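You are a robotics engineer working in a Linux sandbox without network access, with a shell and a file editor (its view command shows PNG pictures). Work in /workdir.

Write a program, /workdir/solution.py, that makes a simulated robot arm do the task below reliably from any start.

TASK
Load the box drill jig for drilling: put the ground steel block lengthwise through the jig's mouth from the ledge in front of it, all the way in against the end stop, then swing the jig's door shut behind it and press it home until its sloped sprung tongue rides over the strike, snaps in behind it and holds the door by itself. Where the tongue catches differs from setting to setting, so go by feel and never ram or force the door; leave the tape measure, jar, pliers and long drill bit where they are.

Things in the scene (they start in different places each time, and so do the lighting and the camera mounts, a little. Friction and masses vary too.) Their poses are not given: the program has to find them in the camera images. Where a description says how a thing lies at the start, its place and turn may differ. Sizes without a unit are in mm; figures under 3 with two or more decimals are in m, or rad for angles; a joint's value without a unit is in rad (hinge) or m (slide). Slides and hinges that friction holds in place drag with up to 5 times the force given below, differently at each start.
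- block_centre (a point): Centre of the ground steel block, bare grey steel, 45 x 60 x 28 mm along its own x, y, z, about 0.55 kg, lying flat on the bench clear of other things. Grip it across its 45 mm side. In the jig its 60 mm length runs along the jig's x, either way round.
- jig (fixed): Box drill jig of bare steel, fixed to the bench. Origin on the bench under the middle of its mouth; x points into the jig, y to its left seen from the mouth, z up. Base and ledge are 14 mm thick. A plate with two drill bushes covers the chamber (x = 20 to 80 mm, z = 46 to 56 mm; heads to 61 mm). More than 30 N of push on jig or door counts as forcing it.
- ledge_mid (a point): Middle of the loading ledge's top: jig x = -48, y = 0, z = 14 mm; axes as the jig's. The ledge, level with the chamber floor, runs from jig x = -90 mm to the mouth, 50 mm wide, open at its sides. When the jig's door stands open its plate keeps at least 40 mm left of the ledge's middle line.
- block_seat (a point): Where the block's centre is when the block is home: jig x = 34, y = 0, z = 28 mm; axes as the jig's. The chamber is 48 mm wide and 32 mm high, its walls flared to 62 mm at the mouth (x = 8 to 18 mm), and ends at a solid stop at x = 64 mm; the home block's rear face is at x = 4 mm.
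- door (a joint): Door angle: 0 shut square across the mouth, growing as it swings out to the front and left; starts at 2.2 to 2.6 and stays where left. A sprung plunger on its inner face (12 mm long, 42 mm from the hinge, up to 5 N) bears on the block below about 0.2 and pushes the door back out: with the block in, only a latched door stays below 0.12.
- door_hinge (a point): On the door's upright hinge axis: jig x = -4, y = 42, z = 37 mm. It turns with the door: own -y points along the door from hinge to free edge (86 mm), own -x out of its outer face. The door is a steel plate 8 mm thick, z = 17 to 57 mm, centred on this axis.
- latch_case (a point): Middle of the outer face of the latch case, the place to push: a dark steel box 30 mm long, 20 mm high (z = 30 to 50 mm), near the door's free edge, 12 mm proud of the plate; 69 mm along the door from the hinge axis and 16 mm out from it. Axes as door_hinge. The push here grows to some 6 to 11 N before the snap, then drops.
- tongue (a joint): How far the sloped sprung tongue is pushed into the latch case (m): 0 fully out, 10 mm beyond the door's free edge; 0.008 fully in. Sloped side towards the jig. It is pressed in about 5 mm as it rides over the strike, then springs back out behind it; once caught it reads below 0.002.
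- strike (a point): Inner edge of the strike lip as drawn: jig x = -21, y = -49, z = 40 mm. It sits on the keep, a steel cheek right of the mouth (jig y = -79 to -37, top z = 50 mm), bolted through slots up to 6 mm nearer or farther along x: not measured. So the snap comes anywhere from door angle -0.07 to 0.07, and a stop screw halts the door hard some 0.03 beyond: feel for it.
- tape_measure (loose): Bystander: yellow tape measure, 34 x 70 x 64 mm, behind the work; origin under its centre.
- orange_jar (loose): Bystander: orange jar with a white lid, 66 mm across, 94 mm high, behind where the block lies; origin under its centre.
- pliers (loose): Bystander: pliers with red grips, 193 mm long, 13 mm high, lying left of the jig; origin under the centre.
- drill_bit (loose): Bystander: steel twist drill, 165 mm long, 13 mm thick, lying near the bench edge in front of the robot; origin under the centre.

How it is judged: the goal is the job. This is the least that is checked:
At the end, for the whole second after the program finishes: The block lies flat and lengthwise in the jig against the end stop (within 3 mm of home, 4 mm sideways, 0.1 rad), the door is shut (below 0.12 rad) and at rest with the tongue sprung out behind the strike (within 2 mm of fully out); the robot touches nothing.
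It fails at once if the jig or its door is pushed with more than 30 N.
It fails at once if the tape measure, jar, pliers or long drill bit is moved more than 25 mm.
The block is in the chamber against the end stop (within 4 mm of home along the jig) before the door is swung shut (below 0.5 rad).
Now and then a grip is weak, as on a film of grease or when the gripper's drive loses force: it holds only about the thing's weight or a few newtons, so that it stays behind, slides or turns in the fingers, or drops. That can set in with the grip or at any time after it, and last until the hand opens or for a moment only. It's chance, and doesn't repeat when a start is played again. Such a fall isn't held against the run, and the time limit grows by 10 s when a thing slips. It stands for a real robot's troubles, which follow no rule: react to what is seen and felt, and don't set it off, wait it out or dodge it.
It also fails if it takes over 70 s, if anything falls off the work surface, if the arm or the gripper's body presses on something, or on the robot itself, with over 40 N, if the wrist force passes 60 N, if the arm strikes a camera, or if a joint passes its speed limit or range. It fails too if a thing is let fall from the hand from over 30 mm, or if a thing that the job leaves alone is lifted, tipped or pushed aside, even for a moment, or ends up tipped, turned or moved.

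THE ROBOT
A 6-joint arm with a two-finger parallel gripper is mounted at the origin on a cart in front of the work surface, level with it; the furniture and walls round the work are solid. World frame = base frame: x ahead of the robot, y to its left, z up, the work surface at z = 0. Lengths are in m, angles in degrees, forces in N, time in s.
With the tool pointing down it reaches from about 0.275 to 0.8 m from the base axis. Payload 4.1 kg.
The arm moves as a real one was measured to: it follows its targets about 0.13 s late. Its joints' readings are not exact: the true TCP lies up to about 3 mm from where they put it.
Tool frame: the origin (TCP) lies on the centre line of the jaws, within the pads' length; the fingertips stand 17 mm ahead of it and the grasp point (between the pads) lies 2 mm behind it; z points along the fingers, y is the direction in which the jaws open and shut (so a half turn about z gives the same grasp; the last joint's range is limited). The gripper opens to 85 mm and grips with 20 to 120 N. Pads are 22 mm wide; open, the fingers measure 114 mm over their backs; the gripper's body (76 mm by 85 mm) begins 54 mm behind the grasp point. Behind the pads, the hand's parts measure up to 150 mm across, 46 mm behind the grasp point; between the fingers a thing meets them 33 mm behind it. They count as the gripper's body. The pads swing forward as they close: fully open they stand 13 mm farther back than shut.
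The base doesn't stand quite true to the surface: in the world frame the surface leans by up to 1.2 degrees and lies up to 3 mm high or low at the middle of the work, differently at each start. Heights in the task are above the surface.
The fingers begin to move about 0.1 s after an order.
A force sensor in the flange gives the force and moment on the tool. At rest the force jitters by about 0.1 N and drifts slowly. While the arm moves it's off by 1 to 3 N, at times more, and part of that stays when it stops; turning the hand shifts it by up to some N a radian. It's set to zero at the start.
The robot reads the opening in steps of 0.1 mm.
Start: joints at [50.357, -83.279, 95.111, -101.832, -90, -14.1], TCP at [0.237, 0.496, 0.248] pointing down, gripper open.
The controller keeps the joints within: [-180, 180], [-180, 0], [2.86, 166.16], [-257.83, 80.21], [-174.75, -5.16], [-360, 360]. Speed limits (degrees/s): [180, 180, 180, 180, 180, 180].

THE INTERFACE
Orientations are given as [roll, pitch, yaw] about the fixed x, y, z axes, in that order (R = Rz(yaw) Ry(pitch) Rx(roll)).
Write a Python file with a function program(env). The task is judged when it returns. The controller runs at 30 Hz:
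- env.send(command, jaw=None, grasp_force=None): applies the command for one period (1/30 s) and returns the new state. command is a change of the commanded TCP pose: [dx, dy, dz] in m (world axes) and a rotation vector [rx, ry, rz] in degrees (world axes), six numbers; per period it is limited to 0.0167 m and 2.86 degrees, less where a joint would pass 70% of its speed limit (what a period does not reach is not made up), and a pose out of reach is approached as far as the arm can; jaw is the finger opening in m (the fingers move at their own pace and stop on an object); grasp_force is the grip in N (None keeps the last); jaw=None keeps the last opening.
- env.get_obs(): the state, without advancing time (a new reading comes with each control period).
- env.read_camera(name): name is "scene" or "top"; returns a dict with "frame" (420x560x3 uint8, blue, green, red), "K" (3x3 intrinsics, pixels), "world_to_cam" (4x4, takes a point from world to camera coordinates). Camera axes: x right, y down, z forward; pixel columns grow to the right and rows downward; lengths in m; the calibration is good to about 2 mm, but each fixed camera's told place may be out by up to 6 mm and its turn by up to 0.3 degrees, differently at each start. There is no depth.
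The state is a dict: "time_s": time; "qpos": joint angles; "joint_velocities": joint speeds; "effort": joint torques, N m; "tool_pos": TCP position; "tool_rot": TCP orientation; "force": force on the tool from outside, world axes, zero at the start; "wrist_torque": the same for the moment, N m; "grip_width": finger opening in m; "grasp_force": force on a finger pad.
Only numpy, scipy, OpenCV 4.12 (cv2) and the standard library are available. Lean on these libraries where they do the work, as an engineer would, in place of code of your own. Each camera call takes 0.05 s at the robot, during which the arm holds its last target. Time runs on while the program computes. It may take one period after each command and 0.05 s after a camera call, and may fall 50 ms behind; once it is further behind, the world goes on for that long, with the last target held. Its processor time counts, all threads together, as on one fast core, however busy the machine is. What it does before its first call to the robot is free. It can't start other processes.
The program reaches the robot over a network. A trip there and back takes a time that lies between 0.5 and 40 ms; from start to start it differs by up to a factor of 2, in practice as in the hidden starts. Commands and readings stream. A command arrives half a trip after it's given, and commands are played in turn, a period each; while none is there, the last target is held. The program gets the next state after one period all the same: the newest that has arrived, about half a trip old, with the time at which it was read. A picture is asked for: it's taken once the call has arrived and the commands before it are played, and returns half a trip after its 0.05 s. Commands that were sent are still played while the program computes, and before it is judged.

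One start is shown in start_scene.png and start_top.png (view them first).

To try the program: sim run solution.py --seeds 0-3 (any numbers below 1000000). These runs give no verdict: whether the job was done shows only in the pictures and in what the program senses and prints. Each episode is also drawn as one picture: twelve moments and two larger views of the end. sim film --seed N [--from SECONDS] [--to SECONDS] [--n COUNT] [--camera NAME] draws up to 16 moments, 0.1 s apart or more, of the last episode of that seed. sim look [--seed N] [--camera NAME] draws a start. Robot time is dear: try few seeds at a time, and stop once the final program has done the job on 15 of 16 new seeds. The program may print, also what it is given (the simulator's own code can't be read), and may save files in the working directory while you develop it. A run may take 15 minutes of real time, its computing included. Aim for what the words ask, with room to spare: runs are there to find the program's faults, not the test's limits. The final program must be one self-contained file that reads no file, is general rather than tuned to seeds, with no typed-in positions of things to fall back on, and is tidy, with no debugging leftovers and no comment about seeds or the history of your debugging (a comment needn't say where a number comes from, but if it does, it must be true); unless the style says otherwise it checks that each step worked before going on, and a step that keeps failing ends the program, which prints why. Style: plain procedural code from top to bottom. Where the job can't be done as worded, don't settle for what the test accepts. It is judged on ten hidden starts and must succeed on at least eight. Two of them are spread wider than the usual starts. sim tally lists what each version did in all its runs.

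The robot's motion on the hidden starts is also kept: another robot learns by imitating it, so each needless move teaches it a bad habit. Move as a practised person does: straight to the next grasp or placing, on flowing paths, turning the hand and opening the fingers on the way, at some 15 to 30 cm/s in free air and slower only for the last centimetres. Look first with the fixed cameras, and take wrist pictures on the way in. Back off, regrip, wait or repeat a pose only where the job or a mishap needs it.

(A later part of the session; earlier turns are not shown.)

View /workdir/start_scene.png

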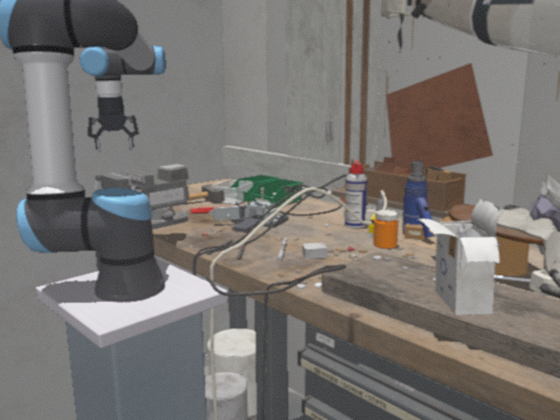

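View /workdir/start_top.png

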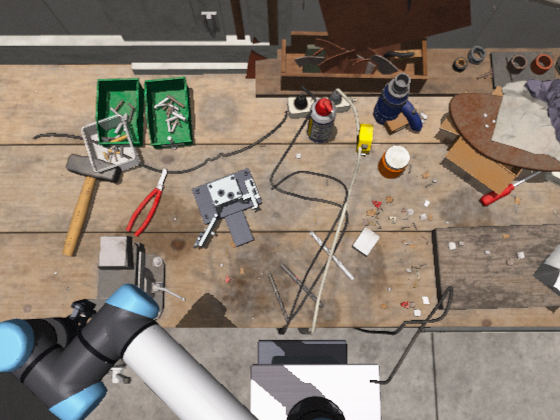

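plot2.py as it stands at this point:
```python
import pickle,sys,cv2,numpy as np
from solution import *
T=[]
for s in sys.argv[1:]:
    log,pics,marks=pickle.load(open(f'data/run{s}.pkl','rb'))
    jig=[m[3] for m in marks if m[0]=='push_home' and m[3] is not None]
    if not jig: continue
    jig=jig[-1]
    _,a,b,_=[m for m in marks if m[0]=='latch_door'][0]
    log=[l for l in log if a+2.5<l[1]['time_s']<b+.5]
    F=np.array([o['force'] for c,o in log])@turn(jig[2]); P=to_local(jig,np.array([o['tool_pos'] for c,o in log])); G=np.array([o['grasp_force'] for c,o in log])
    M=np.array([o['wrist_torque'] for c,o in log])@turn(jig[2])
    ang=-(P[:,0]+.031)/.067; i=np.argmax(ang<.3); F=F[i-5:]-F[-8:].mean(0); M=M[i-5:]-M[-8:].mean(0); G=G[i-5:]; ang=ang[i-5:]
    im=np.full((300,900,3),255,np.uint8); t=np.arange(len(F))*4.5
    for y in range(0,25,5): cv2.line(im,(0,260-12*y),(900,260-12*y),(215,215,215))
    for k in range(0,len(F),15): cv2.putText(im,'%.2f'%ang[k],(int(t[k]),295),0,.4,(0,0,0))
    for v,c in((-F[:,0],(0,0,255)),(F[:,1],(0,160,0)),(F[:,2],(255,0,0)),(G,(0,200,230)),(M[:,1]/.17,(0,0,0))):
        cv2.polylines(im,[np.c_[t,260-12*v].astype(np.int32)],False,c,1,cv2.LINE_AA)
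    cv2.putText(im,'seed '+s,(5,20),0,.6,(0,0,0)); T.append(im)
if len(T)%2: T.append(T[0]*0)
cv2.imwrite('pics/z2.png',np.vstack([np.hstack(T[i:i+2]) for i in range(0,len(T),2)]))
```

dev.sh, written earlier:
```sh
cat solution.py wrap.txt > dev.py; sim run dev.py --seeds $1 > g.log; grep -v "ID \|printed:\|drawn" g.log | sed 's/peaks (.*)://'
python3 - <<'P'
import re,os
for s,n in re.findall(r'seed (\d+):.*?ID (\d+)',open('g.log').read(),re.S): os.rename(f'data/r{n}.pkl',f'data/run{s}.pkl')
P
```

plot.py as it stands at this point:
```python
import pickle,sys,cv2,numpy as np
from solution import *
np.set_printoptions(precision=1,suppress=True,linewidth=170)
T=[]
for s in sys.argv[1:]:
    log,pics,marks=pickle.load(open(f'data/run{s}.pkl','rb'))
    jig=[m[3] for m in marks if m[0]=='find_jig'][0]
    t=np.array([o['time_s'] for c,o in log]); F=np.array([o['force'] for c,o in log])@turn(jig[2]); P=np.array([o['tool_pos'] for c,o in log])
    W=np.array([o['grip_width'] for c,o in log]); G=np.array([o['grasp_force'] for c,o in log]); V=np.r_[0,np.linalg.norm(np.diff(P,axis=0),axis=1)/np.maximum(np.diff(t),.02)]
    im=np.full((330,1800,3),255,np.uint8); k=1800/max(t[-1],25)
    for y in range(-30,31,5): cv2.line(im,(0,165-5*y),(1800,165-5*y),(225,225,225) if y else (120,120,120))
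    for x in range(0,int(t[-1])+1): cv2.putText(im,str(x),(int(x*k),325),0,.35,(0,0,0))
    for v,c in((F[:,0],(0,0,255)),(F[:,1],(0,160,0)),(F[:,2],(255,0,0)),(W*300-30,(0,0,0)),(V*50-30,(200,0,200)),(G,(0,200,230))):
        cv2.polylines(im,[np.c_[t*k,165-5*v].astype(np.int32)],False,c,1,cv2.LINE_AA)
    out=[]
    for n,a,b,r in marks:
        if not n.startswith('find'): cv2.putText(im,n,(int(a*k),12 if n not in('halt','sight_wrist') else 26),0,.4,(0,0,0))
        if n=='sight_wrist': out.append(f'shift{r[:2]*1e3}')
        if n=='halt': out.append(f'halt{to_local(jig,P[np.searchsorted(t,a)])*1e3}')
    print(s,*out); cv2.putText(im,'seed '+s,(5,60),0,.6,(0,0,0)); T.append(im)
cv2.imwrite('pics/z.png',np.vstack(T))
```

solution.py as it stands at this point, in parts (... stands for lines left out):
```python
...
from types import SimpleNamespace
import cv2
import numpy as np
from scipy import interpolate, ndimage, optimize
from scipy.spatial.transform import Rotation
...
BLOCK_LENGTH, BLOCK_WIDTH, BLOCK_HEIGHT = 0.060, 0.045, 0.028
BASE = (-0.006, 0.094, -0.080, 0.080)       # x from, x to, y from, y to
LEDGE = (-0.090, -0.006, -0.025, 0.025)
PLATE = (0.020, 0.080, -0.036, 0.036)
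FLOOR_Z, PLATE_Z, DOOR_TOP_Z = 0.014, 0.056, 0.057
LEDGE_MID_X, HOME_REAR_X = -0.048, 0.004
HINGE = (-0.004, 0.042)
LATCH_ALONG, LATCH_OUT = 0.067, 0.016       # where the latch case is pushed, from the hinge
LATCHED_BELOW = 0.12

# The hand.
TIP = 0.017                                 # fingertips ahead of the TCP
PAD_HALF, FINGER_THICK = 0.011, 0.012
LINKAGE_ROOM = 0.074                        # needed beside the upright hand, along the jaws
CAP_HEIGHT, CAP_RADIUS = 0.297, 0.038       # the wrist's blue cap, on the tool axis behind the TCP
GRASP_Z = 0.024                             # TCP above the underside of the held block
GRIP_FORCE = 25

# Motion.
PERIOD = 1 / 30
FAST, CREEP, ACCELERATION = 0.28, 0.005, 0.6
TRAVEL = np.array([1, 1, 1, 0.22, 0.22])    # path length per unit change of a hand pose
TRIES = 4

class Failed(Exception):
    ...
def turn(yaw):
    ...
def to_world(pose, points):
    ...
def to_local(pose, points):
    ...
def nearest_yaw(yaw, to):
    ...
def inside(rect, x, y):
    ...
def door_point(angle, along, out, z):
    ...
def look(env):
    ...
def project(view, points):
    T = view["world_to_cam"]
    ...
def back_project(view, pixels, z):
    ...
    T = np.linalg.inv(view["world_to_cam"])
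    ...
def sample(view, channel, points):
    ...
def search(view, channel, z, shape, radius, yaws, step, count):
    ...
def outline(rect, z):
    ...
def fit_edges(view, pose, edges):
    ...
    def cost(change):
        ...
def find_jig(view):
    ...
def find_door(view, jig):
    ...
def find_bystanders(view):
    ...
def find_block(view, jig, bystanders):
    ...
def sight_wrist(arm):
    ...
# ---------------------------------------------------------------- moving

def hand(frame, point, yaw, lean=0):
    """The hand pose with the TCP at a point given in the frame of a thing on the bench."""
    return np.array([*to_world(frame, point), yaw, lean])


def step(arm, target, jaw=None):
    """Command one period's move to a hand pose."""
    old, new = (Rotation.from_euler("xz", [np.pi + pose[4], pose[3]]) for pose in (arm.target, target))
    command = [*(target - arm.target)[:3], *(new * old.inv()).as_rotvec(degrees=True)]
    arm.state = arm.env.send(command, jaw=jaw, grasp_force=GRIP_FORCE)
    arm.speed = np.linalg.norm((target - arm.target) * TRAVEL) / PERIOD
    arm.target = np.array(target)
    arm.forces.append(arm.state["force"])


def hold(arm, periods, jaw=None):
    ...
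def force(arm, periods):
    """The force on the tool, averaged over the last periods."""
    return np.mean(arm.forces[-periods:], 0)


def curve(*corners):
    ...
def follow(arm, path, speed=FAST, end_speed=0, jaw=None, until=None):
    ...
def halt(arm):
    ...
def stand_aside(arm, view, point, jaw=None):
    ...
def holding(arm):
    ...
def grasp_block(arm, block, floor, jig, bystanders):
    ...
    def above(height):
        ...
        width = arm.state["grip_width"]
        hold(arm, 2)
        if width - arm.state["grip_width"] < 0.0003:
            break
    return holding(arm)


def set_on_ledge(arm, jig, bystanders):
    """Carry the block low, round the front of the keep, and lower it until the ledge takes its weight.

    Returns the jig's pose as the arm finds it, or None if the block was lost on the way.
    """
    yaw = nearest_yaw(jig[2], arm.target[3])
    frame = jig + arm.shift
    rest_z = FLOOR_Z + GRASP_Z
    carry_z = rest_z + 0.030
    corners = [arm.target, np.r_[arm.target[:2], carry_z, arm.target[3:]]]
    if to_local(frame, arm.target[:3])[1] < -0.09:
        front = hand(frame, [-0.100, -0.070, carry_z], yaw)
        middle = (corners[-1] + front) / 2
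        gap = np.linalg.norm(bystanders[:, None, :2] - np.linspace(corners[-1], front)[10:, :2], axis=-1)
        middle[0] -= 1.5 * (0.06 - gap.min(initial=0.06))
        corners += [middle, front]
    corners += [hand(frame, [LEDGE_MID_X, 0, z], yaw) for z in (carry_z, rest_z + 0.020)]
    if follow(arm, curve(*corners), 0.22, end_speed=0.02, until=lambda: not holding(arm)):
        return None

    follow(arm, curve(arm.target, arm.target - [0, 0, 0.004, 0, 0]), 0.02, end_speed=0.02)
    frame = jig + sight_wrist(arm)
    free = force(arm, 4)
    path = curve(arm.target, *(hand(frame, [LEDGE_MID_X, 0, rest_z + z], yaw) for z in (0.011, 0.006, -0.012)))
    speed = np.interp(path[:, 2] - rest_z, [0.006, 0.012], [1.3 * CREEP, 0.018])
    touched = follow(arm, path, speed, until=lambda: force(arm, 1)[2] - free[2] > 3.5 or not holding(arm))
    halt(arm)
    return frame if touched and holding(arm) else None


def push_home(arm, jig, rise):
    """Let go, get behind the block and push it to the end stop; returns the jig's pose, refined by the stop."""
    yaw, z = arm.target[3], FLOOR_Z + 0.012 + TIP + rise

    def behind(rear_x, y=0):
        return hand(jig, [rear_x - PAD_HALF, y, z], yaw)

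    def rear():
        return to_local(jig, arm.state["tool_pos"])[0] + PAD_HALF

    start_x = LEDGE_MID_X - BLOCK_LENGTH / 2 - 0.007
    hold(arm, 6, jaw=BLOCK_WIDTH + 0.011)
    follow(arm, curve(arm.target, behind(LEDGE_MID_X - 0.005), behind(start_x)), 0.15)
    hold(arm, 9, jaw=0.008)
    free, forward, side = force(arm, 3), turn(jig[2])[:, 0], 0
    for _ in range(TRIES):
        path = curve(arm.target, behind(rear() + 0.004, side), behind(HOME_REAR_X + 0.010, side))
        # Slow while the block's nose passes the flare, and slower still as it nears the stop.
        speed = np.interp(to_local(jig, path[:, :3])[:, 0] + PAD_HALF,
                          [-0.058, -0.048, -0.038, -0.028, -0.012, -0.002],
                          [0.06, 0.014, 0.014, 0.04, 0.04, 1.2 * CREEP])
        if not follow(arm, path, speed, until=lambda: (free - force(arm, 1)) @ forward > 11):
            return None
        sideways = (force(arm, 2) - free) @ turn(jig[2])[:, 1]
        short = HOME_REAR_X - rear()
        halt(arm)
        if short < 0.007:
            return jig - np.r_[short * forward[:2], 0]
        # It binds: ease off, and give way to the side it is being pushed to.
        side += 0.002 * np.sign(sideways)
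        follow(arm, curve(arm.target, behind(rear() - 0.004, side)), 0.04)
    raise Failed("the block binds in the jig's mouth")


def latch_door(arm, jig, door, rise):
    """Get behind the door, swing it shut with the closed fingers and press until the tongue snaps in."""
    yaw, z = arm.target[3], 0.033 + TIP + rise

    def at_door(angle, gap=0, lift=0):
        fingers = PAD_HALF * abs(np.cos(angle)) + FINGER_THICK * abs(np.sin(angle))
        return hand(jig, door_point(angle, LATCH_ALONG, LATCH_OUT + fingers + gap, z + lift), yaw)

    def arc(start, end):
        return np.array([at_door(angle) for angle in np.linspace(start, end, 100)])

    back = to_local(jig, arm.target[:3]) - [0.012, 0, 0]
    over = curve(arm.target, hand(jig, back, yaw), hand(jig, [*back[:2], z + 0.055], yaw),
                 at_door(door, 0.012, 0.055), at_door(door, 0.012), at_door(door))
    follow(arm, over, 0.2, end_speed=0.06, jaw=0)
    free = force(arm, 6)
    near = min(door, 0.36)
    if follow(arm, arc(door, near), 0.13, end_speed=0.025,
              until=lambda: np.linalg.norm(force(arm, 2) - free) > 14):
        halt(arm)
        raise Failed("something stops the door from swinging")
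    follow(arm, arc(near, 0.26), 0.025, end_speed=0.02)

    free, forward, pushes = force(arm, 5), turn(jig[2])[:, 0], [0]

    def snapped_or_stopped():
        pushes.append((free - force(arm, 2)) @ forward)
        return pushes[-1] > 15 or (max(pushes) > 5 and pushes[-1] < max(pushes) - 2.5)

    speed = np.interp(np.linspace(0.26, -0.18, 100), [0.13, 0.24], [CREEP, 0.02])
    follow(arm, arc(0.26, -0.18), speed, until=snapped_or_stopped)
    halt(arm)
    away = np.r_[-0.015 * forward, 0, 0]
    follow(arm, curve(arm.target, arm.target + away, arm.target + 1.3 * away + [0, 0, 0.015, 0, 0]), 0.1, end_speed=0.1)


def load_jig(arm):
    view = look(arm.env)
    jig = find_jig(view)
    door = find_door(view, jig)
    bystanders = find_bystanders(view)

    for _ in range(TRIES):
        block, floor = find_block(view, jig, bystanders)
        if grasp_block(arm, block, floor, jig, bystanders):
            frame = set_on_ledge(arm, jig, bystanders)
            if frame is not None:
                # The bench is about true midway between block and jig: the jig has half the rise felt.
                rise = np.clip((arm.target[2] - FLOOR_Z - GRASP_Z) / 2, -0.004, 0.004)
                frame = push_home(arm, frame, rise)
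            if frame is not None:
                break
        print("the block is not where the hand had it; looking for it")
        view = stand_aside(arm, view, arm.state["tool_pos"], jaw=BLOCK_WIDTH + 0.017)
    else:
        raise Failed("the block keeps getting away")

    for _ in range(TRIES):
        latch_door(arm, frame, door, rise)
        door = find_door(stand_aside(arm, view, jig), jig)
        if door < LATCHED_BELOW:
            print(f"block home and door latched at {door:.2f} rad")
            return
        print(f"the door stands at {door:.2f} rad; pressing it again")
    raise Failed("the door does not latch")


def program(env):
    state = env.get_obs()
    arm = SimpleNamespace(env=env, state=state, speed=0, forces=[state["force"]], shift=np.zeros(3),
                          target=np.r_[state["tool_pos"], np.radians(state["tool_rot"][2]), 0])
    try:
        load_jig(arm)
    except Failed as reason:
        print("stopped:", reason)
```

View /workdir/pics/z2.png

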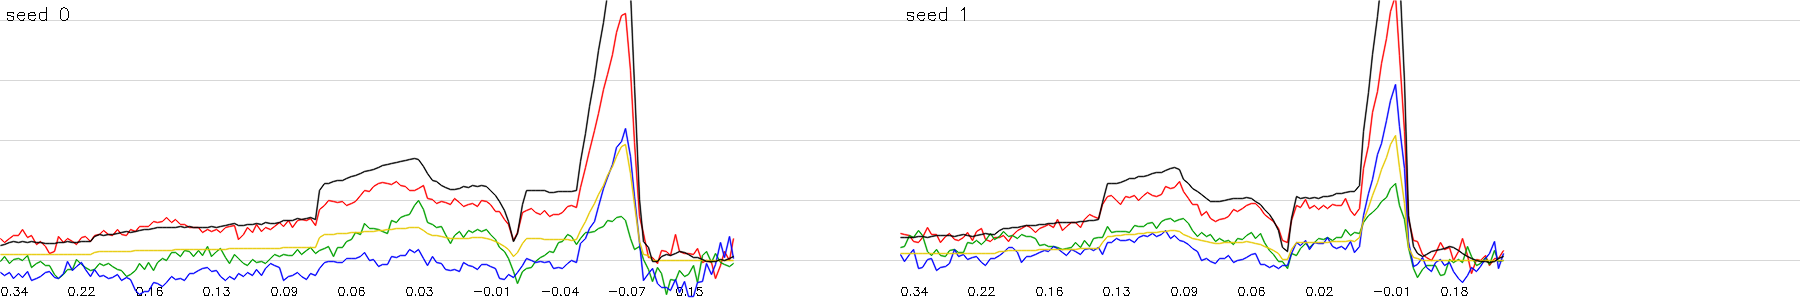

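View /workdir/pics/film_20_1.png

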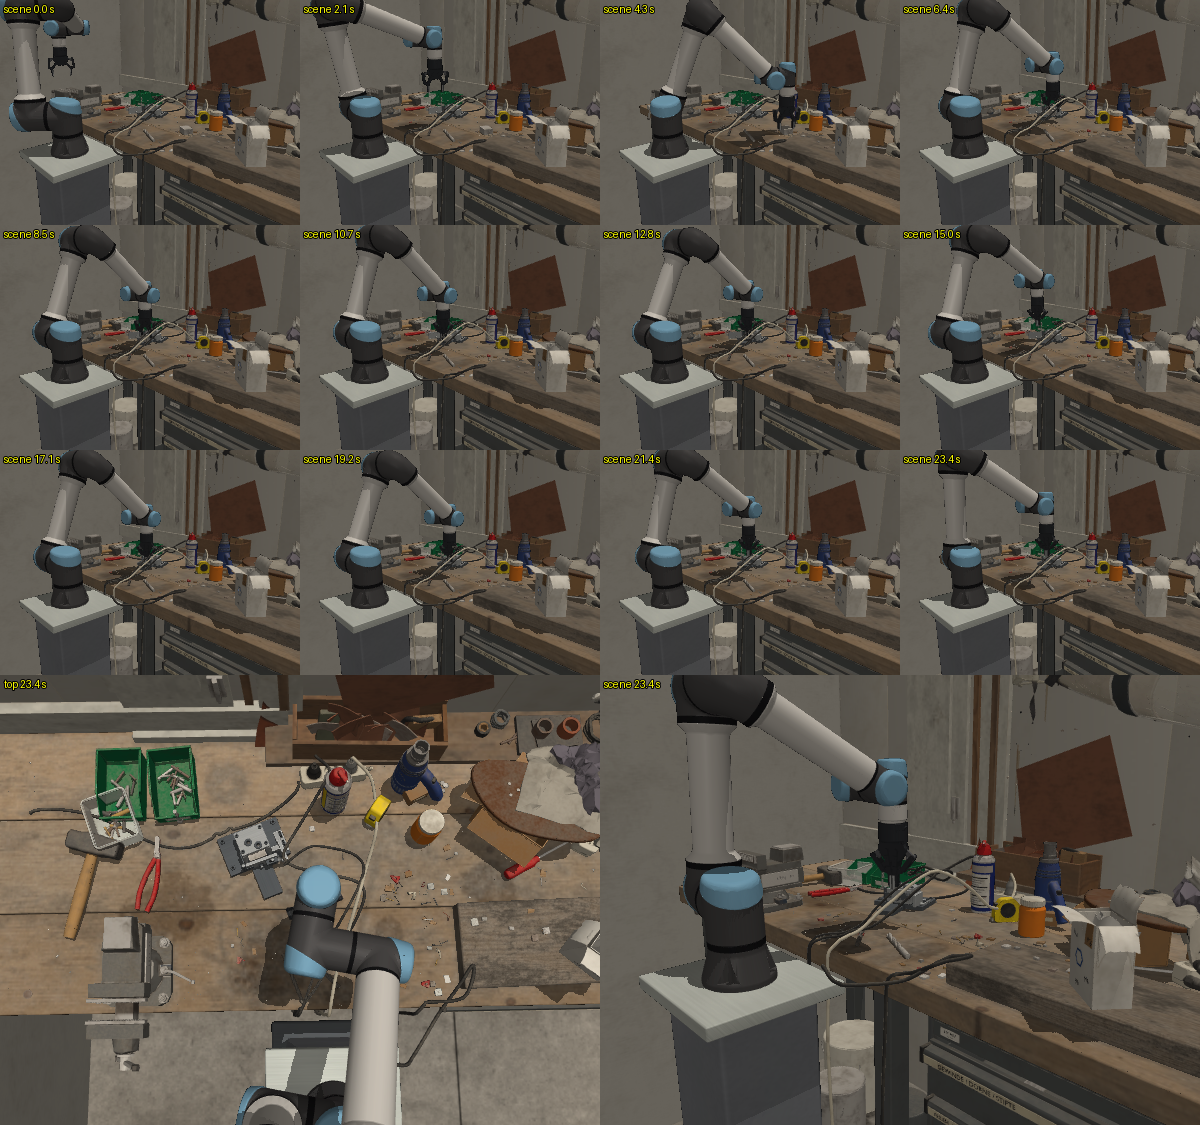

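```bash
cd /workdir; python3 - <<'E'
s=open('solution.py').read()
def rep(a,b):
    global s
    assert s.count(a)==1,a
    s=s.replace(a,b)
rep('''GRIP_FORCE = 25
''','''SENSOR_TO_TIP = 0.22                        # lever from the force sensor to the fingertips
GRIP_FORCE = 25
''')
rep('''    arm.forces.append(arm.state["force"])
''','''    arm.forces.append(tip_force(arm.state))
''')
rep('''def step(arm''','''def tip_force(state):
    """The force on the upright hand's fingertips; its level part comes from the moment, which is far less noisy."""
    moment = state["wrist_torque"]
    return np.array([-moment[1] / SENSOR_TO_TIP, moment[0] / SENSOR_TO_TIP, state["force"][2]])


def step(arm''')
rep('The force on the tool, averaged','The force on the fingertips, averaged')
rep('forces=[state["force"]]','forces=[tip_force(state)]')
rep('@ forward > 11','@ forward > 9')
rep('[1.3 * CREEP, 0.018]','[1.6 * CREEP, 0.018]')
rep('''    free = force(arm, 6)
    near''','''    free = force(arm, 20)
    near''')
a=s.index('    free, forward, pushes = force(arm, 5)'); b=s.index('    away = np.r_')
s=s[:a]+'''    forward, pushes = turn(jig[2])[:, 0], []

    def caught():
        # The push already eases while the tongue is still on the strike. It is past the strike
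        # only once the push has fallen and then come back, from the plunger or the stop screw.
        pushes.append((free - force(arm, 1)) @ forward)
        peak = np.argmax(pushes)
        trough = min(pushes[peak:])
        snapped = pushes[peak] > 4 and trough < pushes[peak] - 2 and pushes[-1] > trough + 1.5
        return pushes[-1] > PRESS_LIMIT or (snapped and not to_stop)

    speed = np.interp(np.linspace(0.26, -0.18, 100), [0.15, 0.24], [CREEP, 0.02])
    follow(arm, arc(0.26, -0.18), speed, until=caught)
    halt(arm)
'''+s[b:]
rep('def latch_door(arm, jig, door, rise):\n    """Get behind the door, swing it shut with the closed fingers and press until the tongue snaps in."""',
 'def latch_door(arm, jig, door, rise, to_stop):\n    """Swing the door shut with the closed fingers and press until the tongue snaps in, or on to the stop screw."""')
rep('''    for _ in range(TRIES):
        latch_door(arm, frame, door, rise)''','''    for attempt in range(TRIES):
        latch_door(arm, frame, door, rise, to_stop=attempt > 0)''')
rep('LATCHED_BELOW = 0.12\n','LATCHED_BELOW = 0.12\nPRESS_LIMIT = 13.5                          # above the push the latch needs, well below forcing\n')
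rep('free) > 14','free) > PRESS_LIMIT')
open('solution.py','w').write(s)
E
bash dev.sh 2-7 && python3 plot.py 2 3 4 5 6 7; python3 plot2.py 2 3 4 5 6 7
```

View /workdir/pics/z.png

View /workdir/pics/z2.png

```text
seed 2: ran (23.81 s)
   {'wrist_N': 15.09, 'joint_speed': 0.32}
    block home and door latched at 0.00 rad
seed 3: ran (21.77 s)
   {'wrist_N': 12.83, 'joint_speed': 0.26}
    block home and door latched at 0.07 rad
seed 4: ran (23.65 s)
   {'wrist_N': 13.74, 'joint_speed': 0.25}
    block home and door latched at -0.01 rad
seed 5: ran (20.97 s)
   {'wrist_N': 14.54, 'joint_speed': 0.23}
    block home and door latched at 0.07 rad
seed 6: ran (22.36 s)
   {'wrist_N': 11.25, 'joint_speed': 0.25}
    block home and door latched at 0.00 rad
seed 7: ran (25.42 s)
   {'wrist_N': 11.15, 'joint_speed': 0.35}
    the block is not where the hand had it; looking for it
    block home and door latched at 0.04 rad
6 run
2 shift[-3.5  0.4] shift[-4.4  1.8] halt[-52.9   1.1  43.6] halt[-13.9   1.1  45.8] halt[-37.5 -24.   52.8]
3 shift[0.2 4.8] shift[-0.1  5.5] halt[-47.6   5.4  44.3] halt[-7.1  5.4 46.1] halt[-35.3 -17.9  53.1]
4 shift[ 8.6 -0.7] shift[6.5 1.1] halt[-42.    2.   37.7] halt[-1.7  2.  42.7] halt[-25.  -23.2  49.8]
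5 shift[3.6 0.8] shift[2.1 3. ] halt[-46.3   3.1  43.4] halt[-6.6  3.  45.7] halt[-34.5 -20.4  52.7]
6 shift[-0.1  3.3] shift[0.2 2.8] halt[-47.9   2.8  38.7] halt[-8.8  2.7 43.1] halt[-32.8 -22.2  50.3]
7 shift[0.5 0.9] shift[0.5 0.7] shift[0.3 2.7] halt[-48.1   2.6  45.2] halt[-11.2   2.3  46.4] halt[-36.7 -21.8  53.5]
```

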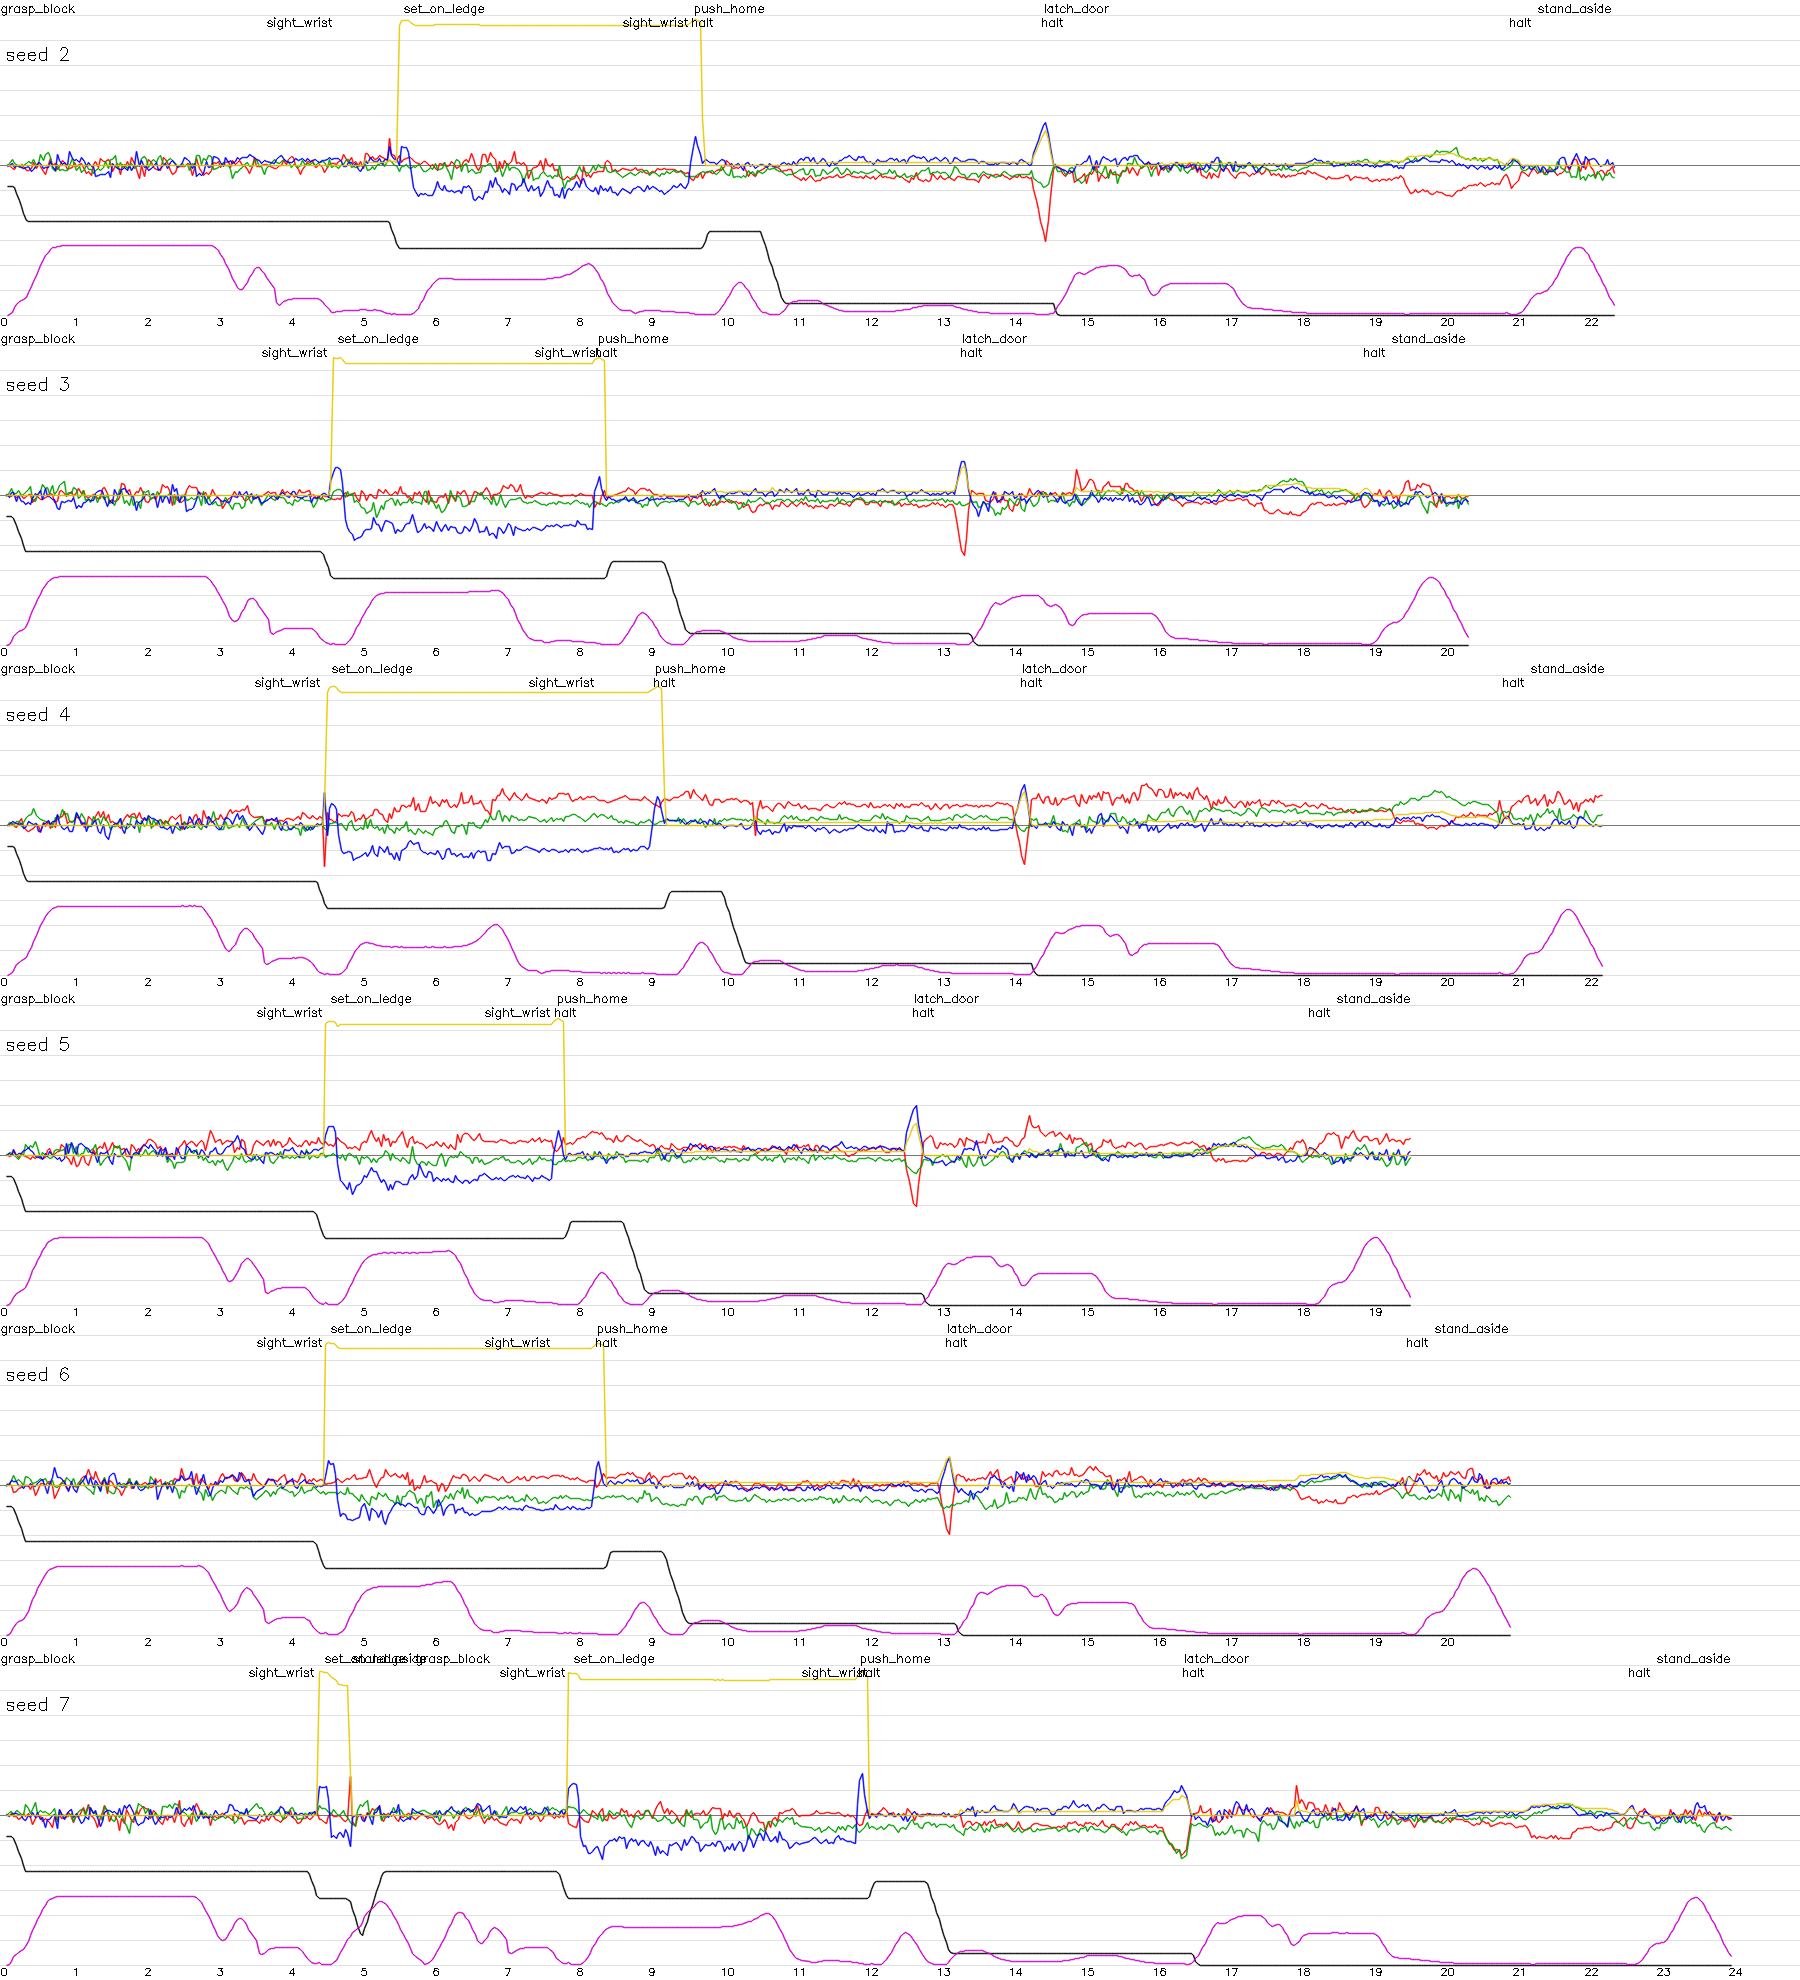

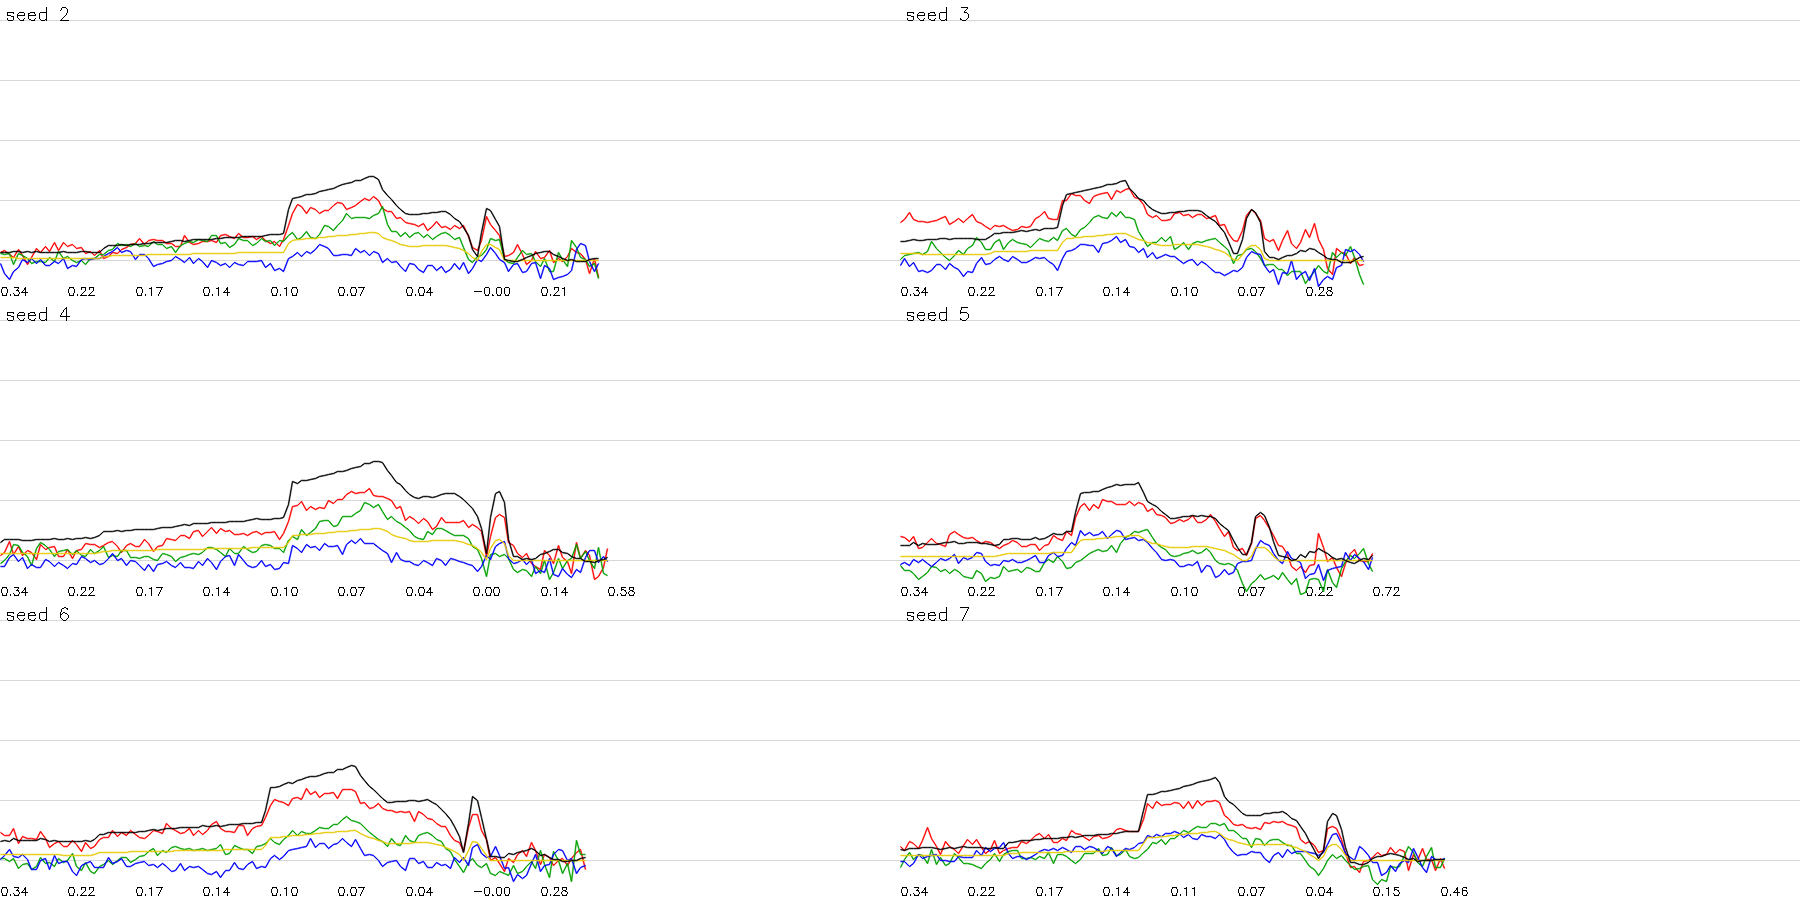

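```bash
cd /workdir; cat > a3.py <<'E'
import pickle,sys,cv2,numpy as np
from solution import *
np.set_printoptions(precision=2,suppress=True,linewidth=170)
T=[]
for s in sys.argv[1:]:
    log,pics,marks=pickle.load(open(f'data/run{s}.pkl','rb'))
    _,a,b,_=[m for m in marks if m[0]=='push_home'][-1]
    jig=[m[3] for m in marks if m[0]=='set_on_ledge'][-1]
    L=[o for c,o in log if a+.9<o['time_s']<b+.3]
    F=np.array([tip_force(o) for o in L])@turn(jig[2]); F-=F[:4].mean(0); P=to_local(jig,np.array([o['tool_pos'] for o in L]))
    Mz=np.array([o['wrist_torque'][2] for o in L]);Mz-=Mz[:4].mean()
    im=np.full((300,900,3),255,np.uint8); t=np.arange(len(F))*6
    for y in range(-10,15,5): cv2.line(im,(0,170-12*y),(900,170-12*y),(215,215,215))
    for k in range(0,len(F),10): cv2.putText(im,'%.0f'%(P[k,0]*1e3+11),(int(t[k]),295),0,.4,(0,0,0))
    for v,c in((-F[:,0],(0,0,255)),(F[:,1],(0,160,0)),(F[:,2],(255,0,0)),(Mz*50,(0,0,0))):
        cv2.polylines(im,[np.c_[t,170-12*v].astype(np.int32)],False,c,1,cv2.LINE_AA)
    cv2.putText(im,'seed '+s,(5,20),0,.6,(0,0,0))
    jv=[m[3] for m in marks if m[0]=='find_jig'][0]; v=pics[-1][1]
    X,Y=np.meshgrid(np.linspace(.09,-.06,300),np.linspace(.075,-.085,320),indexing='ij'); uv=project(v,to_world(jv,np.dstack([X,Y,0*X+.042]))).astype(np.float32)
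    T.append(np.hstack([im,cv2.remap(v['frame'],uv[...,0],uv[...,1],cv2.INTER_CUBIC)]))
cv2.imwrite('pics/z.png',np.vstack(T))
E
python3 a3.py 2 3 4 5 6 7; sim film --seed 2 --from 3.4 --to 6.4 --n 12 --camera scene
```

View /workdir/pics/z.png

```text
picture: /workdir/pics/part_0_2.png
```

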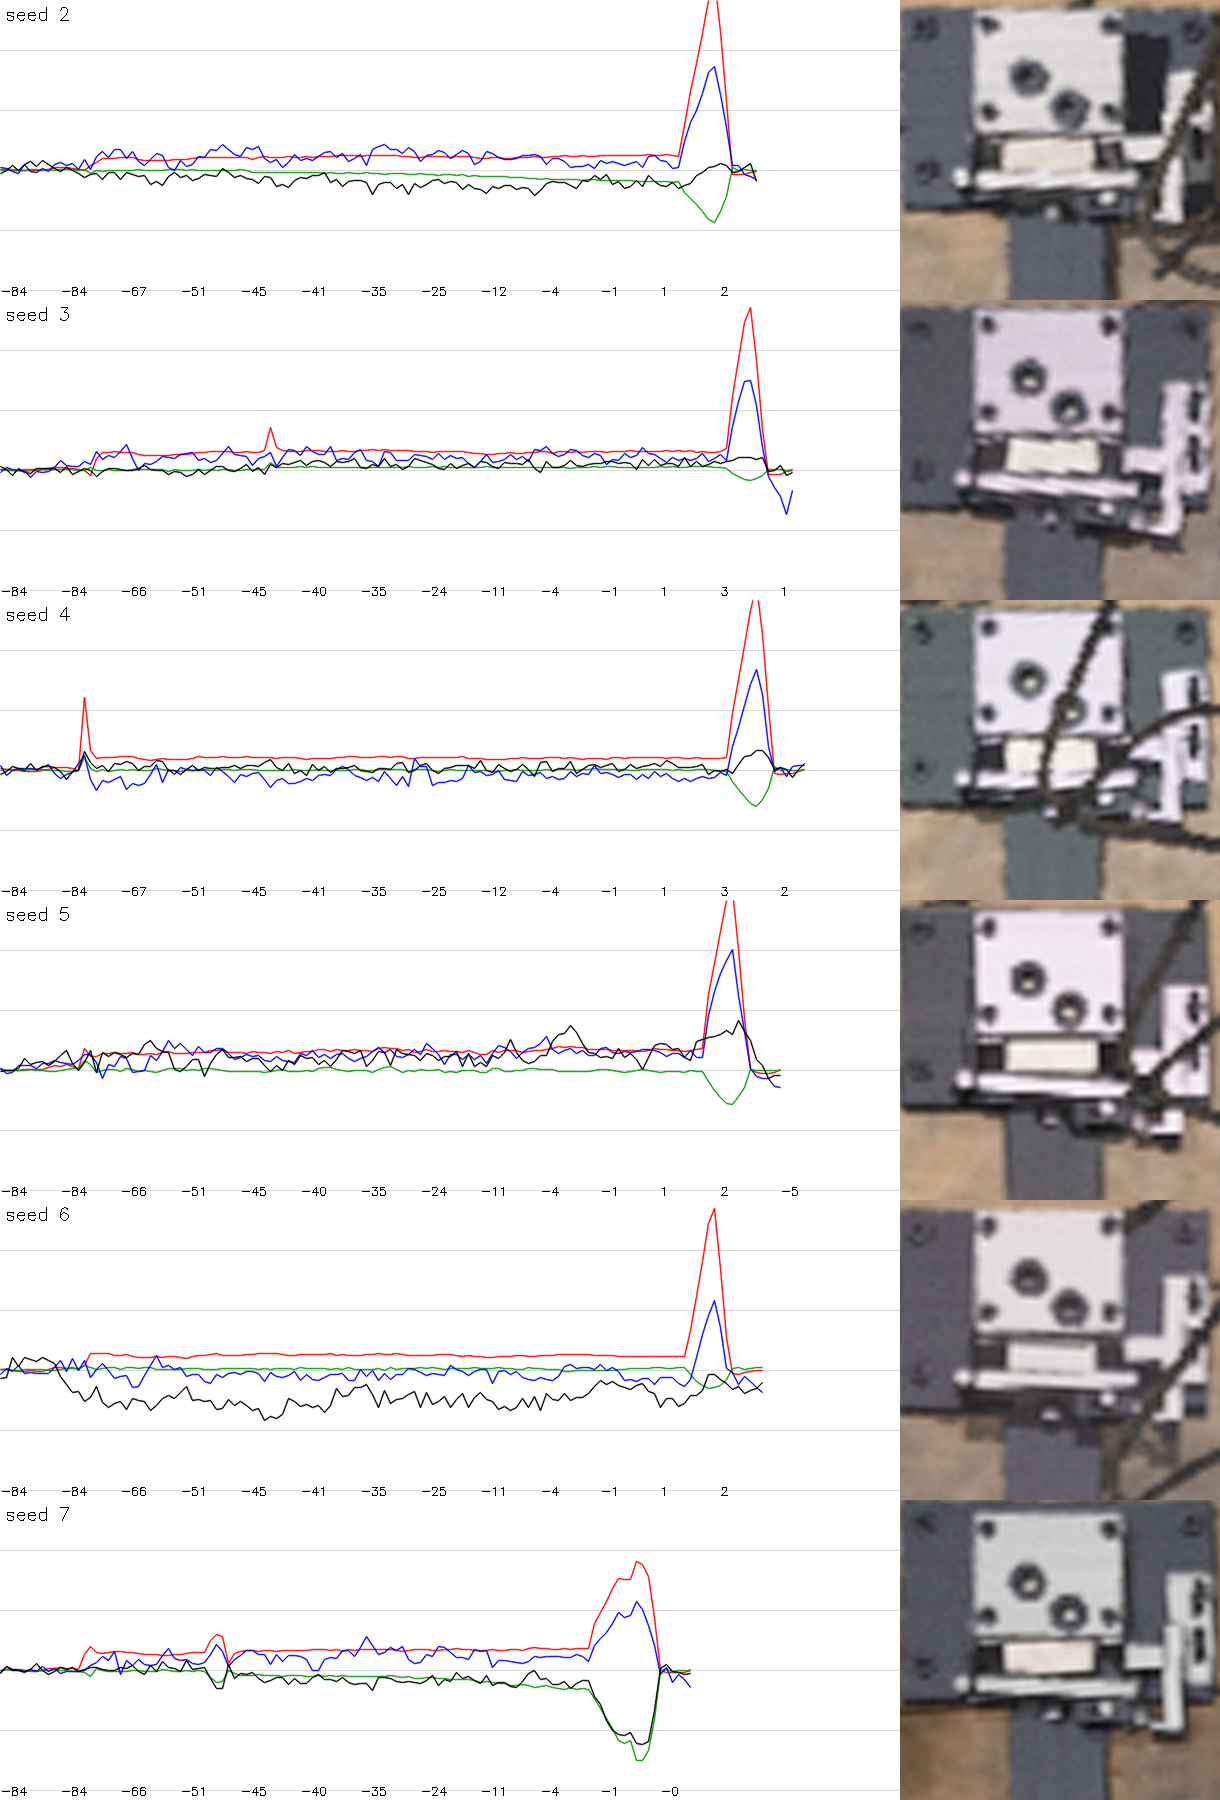

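View /workdir/pics/part_0_2.png

```bash
cd /workdir; cat > a4.py <<'E'
import pickle,sys,cv2,numpy as np
from solution import *
np.set_printoptions(precision=1,suppress=True,linewidth=170)
log,pics,marks=pickle.load(open(f'data/run{sys.argv[1]}.pkl','rb'))
for c,o in log[::2]:
    if float(sys.argv[2])<o['time_s']<float(sys.argv[3]): print(round(o['time_s'],2),o['tool_pos']*1e3,o['tool_rot'],tip_force(o),round(o['grip_width']*1e3,1),round(o['grasp_force'],1))
E
python3 a4.py 2 3.3 6.2; echo; python3 a4.py 7 4.2 5.3
```

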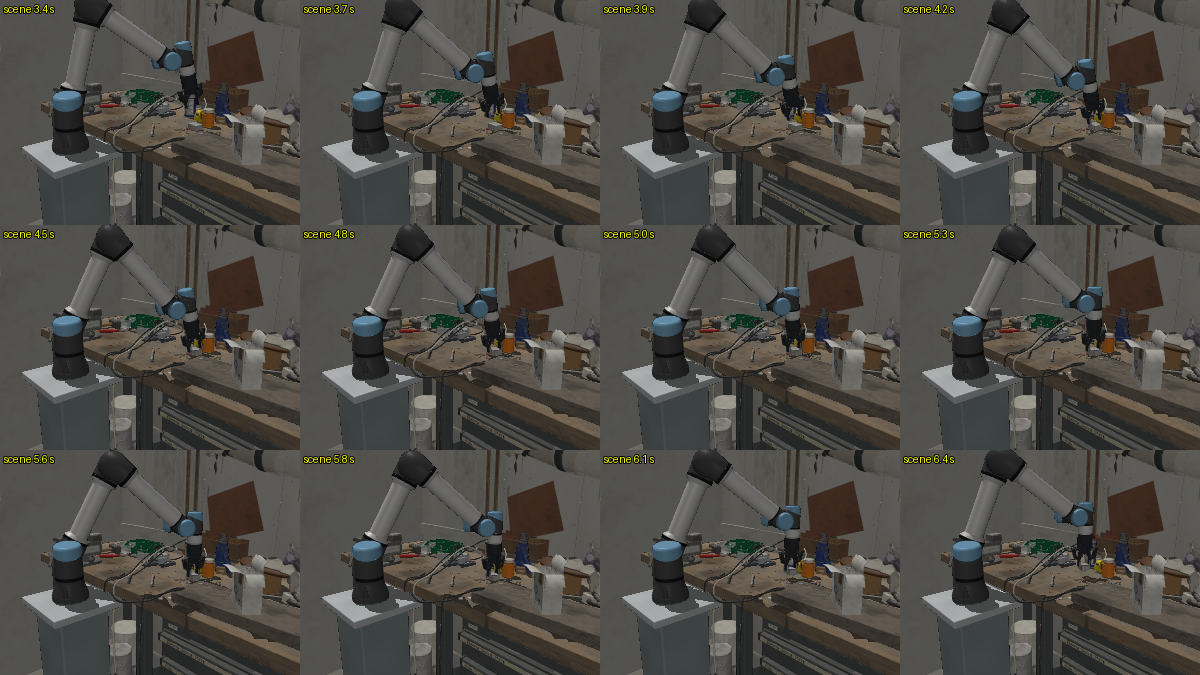

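```text
3.37 [ 573.9 -181.9  131.3] [166.3   0.   78.5] [-1.6  0.1  1.5] 62.0 0.0
3.43 [ 576.2 -183.   123.5] [166.3   0.   78.5] [-1.6  0.2  1.5] 62.0 0.0
3.5 [ 578.8 -183.7  113.3] [166.3   0.   78.5] [-1.7  0.3  1.7] 62.0 0.0
3.57 [ 581.7 -184.4  101.2] [166.3   0.   78.5] [-1.7  0.3  1.1] 62.0 0.0
3.63 [ 584.5 -185.    89.3] [166.3  -0.   78.5] [-1.6  0.3  0.3] 62.0 0.0
3.7 [ 586.8 -185.4   79. ] [166.3  -0.   78.5] [-1.7  0.3  0.6] 62.0 0.0
3.84 [ 589.6 -185.9   66. ] [166.4  -0.   78.5] [-1.7  0.3  1.2] 62.0 0.0
3.91 [ 590.2 -186.1   63.3] [166.3  -0.   78.5] [-1.6  0.3  1.9] 62.0 0.0
3.98 [ 590.5 -186.2   59.6] [166.3  -0.   78.5] [-1.7  0.3  0.7] 62.0 0.0
4.04 [ 590.9 -186.4   55.5] [166.3   0.   78.5] [-1.7  0.3  0.5] 62.0 0.0
4.11 [ 591.4 -186.5   51.2] [166.3   0.   78.5] [-1.7  0.4  1.3] 62.0 0.0
4.17 [ 592.  -186.7   46.8] [166.3   0.   78.5] [-1.7  0.4  1.1] 62.0 0.0
4.24 [ 592.7 -186.9   42.4] [166.3   0.   78.5] [-1.7  0.3  0.7] 62.0 0.0
4.31 [ 593.5 -187.    38. ] [166.3  -0.   78.5] [-1.7  0.3  0.7] 62.0 0.0
4.38 [ 594.3 -187.2   33.6] [166.3  -0.   78.5] [-1.7  0.3  1.1] 62.0 0.0
4.44 [ 595.2 -187.4   29.4] [166.3  -0.   78.5] [-1.6  0.3  0.5] 62.0 0.0
4.51 [ 595.8 -187.5   26.3] [166.3  -0.   78.5] [-1.6  0.3  0.9] 62.0 0.0
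4.58 [ 595.9 -187.5   24.7] [166.5  -0.   78.5] [-1.7  0.3  1.4] 62.0 0.0
4.64 [ 595.5 -187.4   24.1] [167.   -0.   78.5] [-1.7  0.3  1.3] 62.0 0.0
4.71 [ 594.6 -187.3   23.9] [167.9  -0.   78.5] [-1.6  0.3  1.3] 62.0 0.0
4.78 [ 593.6 -187.1   23.9] [169.1  -0.   78.5] [-1.4  0.3 -0.3] 62.0 0.0
4.84 [ 592.3 -186.8   23.9] [170.3  -0.   78.5] [-1.2  0.3  0.4] 62.0 0.0
4.91 [ 591.1 -186.6   23.9] [171.5  -0.   78.5] [-1.1  0.2 -0.3] 62.0 0.0
4.97 [ 589.8 -186.3   23.9] [172.8  -0.   78.5] [-0.9  0.1 -0.8] 62.0 0.0
5.04 [ 588.5 -186.1   23.9] [174.1  -0.   78.5] [-0.8  0.2 -0.4] 62.0 0.0
5.11 [ 587.3 -185.9   24.1] [175.4   0.   78.5] [ 0.9 -0.4  0.2] 62.0 0.6
5.17 [ 586.  -185.6   24.1] [176.6   0.   78.5] [ 1.1 -0.3  0.9] 62.0 0.6
5.24 [ 584.7 -185.3   24.1] [177.9   0.   78.5] [ 1.1 -0.3  0.8] 62.0 0.5
5.31 [ 583.7 -185.1   24.2] [178.9   0.   78.5] [ 1.2 -0.3  0.1] 62.0 0.5
5.38 [ 583.1 -185.    24.2] [179.5   0.   78.5] [ 1.3 -0.3  1. ] 62.0 0.5
5.44 [ 582.9 -185.    24.3] [179.8   0.   78.5] [ 2.4 -0.5  2. ] 57.3 0.7
5.51 [ 582.6 -184.9   24.2] [179.9   0.   78.5] [ 1.5 -0.3  1.3] 47.7 0.6
5.58 [ 582.6 -184.9   24.3] [179.9   0.   78.5] [ 0.6 -0.5  3.8] 44.4 29.0
5.64 [ 582.6 -184.9   24.3] [179.9   0.   78.5] [ 1.2 -0.3  3.5] 44.4 28.9
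5.71 [ 582.5 -184.9   24.4] [180.    0.   78.5] [ 1.1 -0.5 -0.4] 44.4 28.4
5.78 [ 582.1 -184.6   24.8] [-179.9   -0.    78.5] [-0.1  0.  -5.2] 44.4 28.0
5.84 [ 581.9 -184.3   27.2] [-179.9   -0.    78.5] [-0.  -0.1 -5.6] 44.4 28.0
5.91 [ 581.7 -183.5   31.9] [-179.9   -0.    78.2] [ 0.  -0.5 -5.7] 44.4 28.0
5.97 [ 581.4 -181.4   38.5] [-179.9   -0.    77.5] [ 0.1 -0.6 -6.1] 44.4 28.0
6.04 [ 580.9 -177.1   45.9] [-179.9   -0.    76.1] [ 0.1 -0.7 -4.6] 44.4 28.0
6.11 [ 579.9 -170.5   52.6] [-179.9   -0.    74.1] [ 0.  -0.4 -4.6] 44.4 28.0
6.17 [ 578.8 -162.5   58. ] [-180.    -0.    71.7] [ 0.  -0.1 -4.2] 44.4 28.0

4.23 [ 443.8 -157.2   26.2] [-180.    -0.    85.2] [-0.1 -0.  -0. ] 62.0 0.0
4.3 [ 443.7 -157.2   24.8] [-180.    -0.    85.2] [-0.1  0.   0.5] 60.5 0.0
4.37 [ 443.8 -157.2   24.2] [-180.    -0.    85.2] [-0.1  0.1  0.6] 51.4 0.0
4.43 [ 443.9 -157.4   24.3] [180.    0.   85.2] [-1.2  1.1  5.8] 44.4 28.8
4.5 [ 443.9 -157.3   24.2] [180.    0.   85.2] [-1.8  1.   5.4] 44.4 28.6
4.57 [ 443.9 -157.3   24.3] [180.    0.   85.2] [-0.4  0.2  3.1] 44.4 28.3
4.63 [ 443.7 -157.2   24.6] [-180.    -0.    85.2] [ 0.3  0.1 -4.1] 44.4 27.4
4.7 [ 443.5 -156.9   26.3] [-179.9   -0.    85.1] [ 0.5 -0.2 -3.6] 44.4 26.0
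4.77 [ 443.4 -156.3   30.3] [-179.9   -0.    85. ] [ 0.4 -0.6 -4.5] 44.3 26.0
4.83 [ 443.1 -154.6   36.3] [-179.9   -0.    84.4] [ 0.3 -0.8 -3.8] 43.8 25.9
4.9 [ 442.8 -150.8   43.6] [-180.    -0.    83.3] [ 0.  -0.7 -0.5] 37.1 0.0
4.97 [ 441.7 -144.6   50.7] [-180.    -0.    81.6] [-0.1  0.4 -0. ] 26.5 0.0
5.03 [ 440.1 -140.1   60.3] [-179.9   -0.    80.5] [ 0.2  0.7 -1.2] 19.8 0.0
5.1 [ 437.4 -139.9   73.4] [-180.   -0.   80.] [0.5 0.6 0.2] 29.3 0.0
5.17 [ 431.7 -142.7   86.6] [180.   -0.   79.8] [ 0.6  0.5 -1.9] 39.4 0.0
5.23 [ 422.2 -148.2   98.2] [180.    0.   79.7] [0.5 0.3 0.5] 49.3 0.0
```

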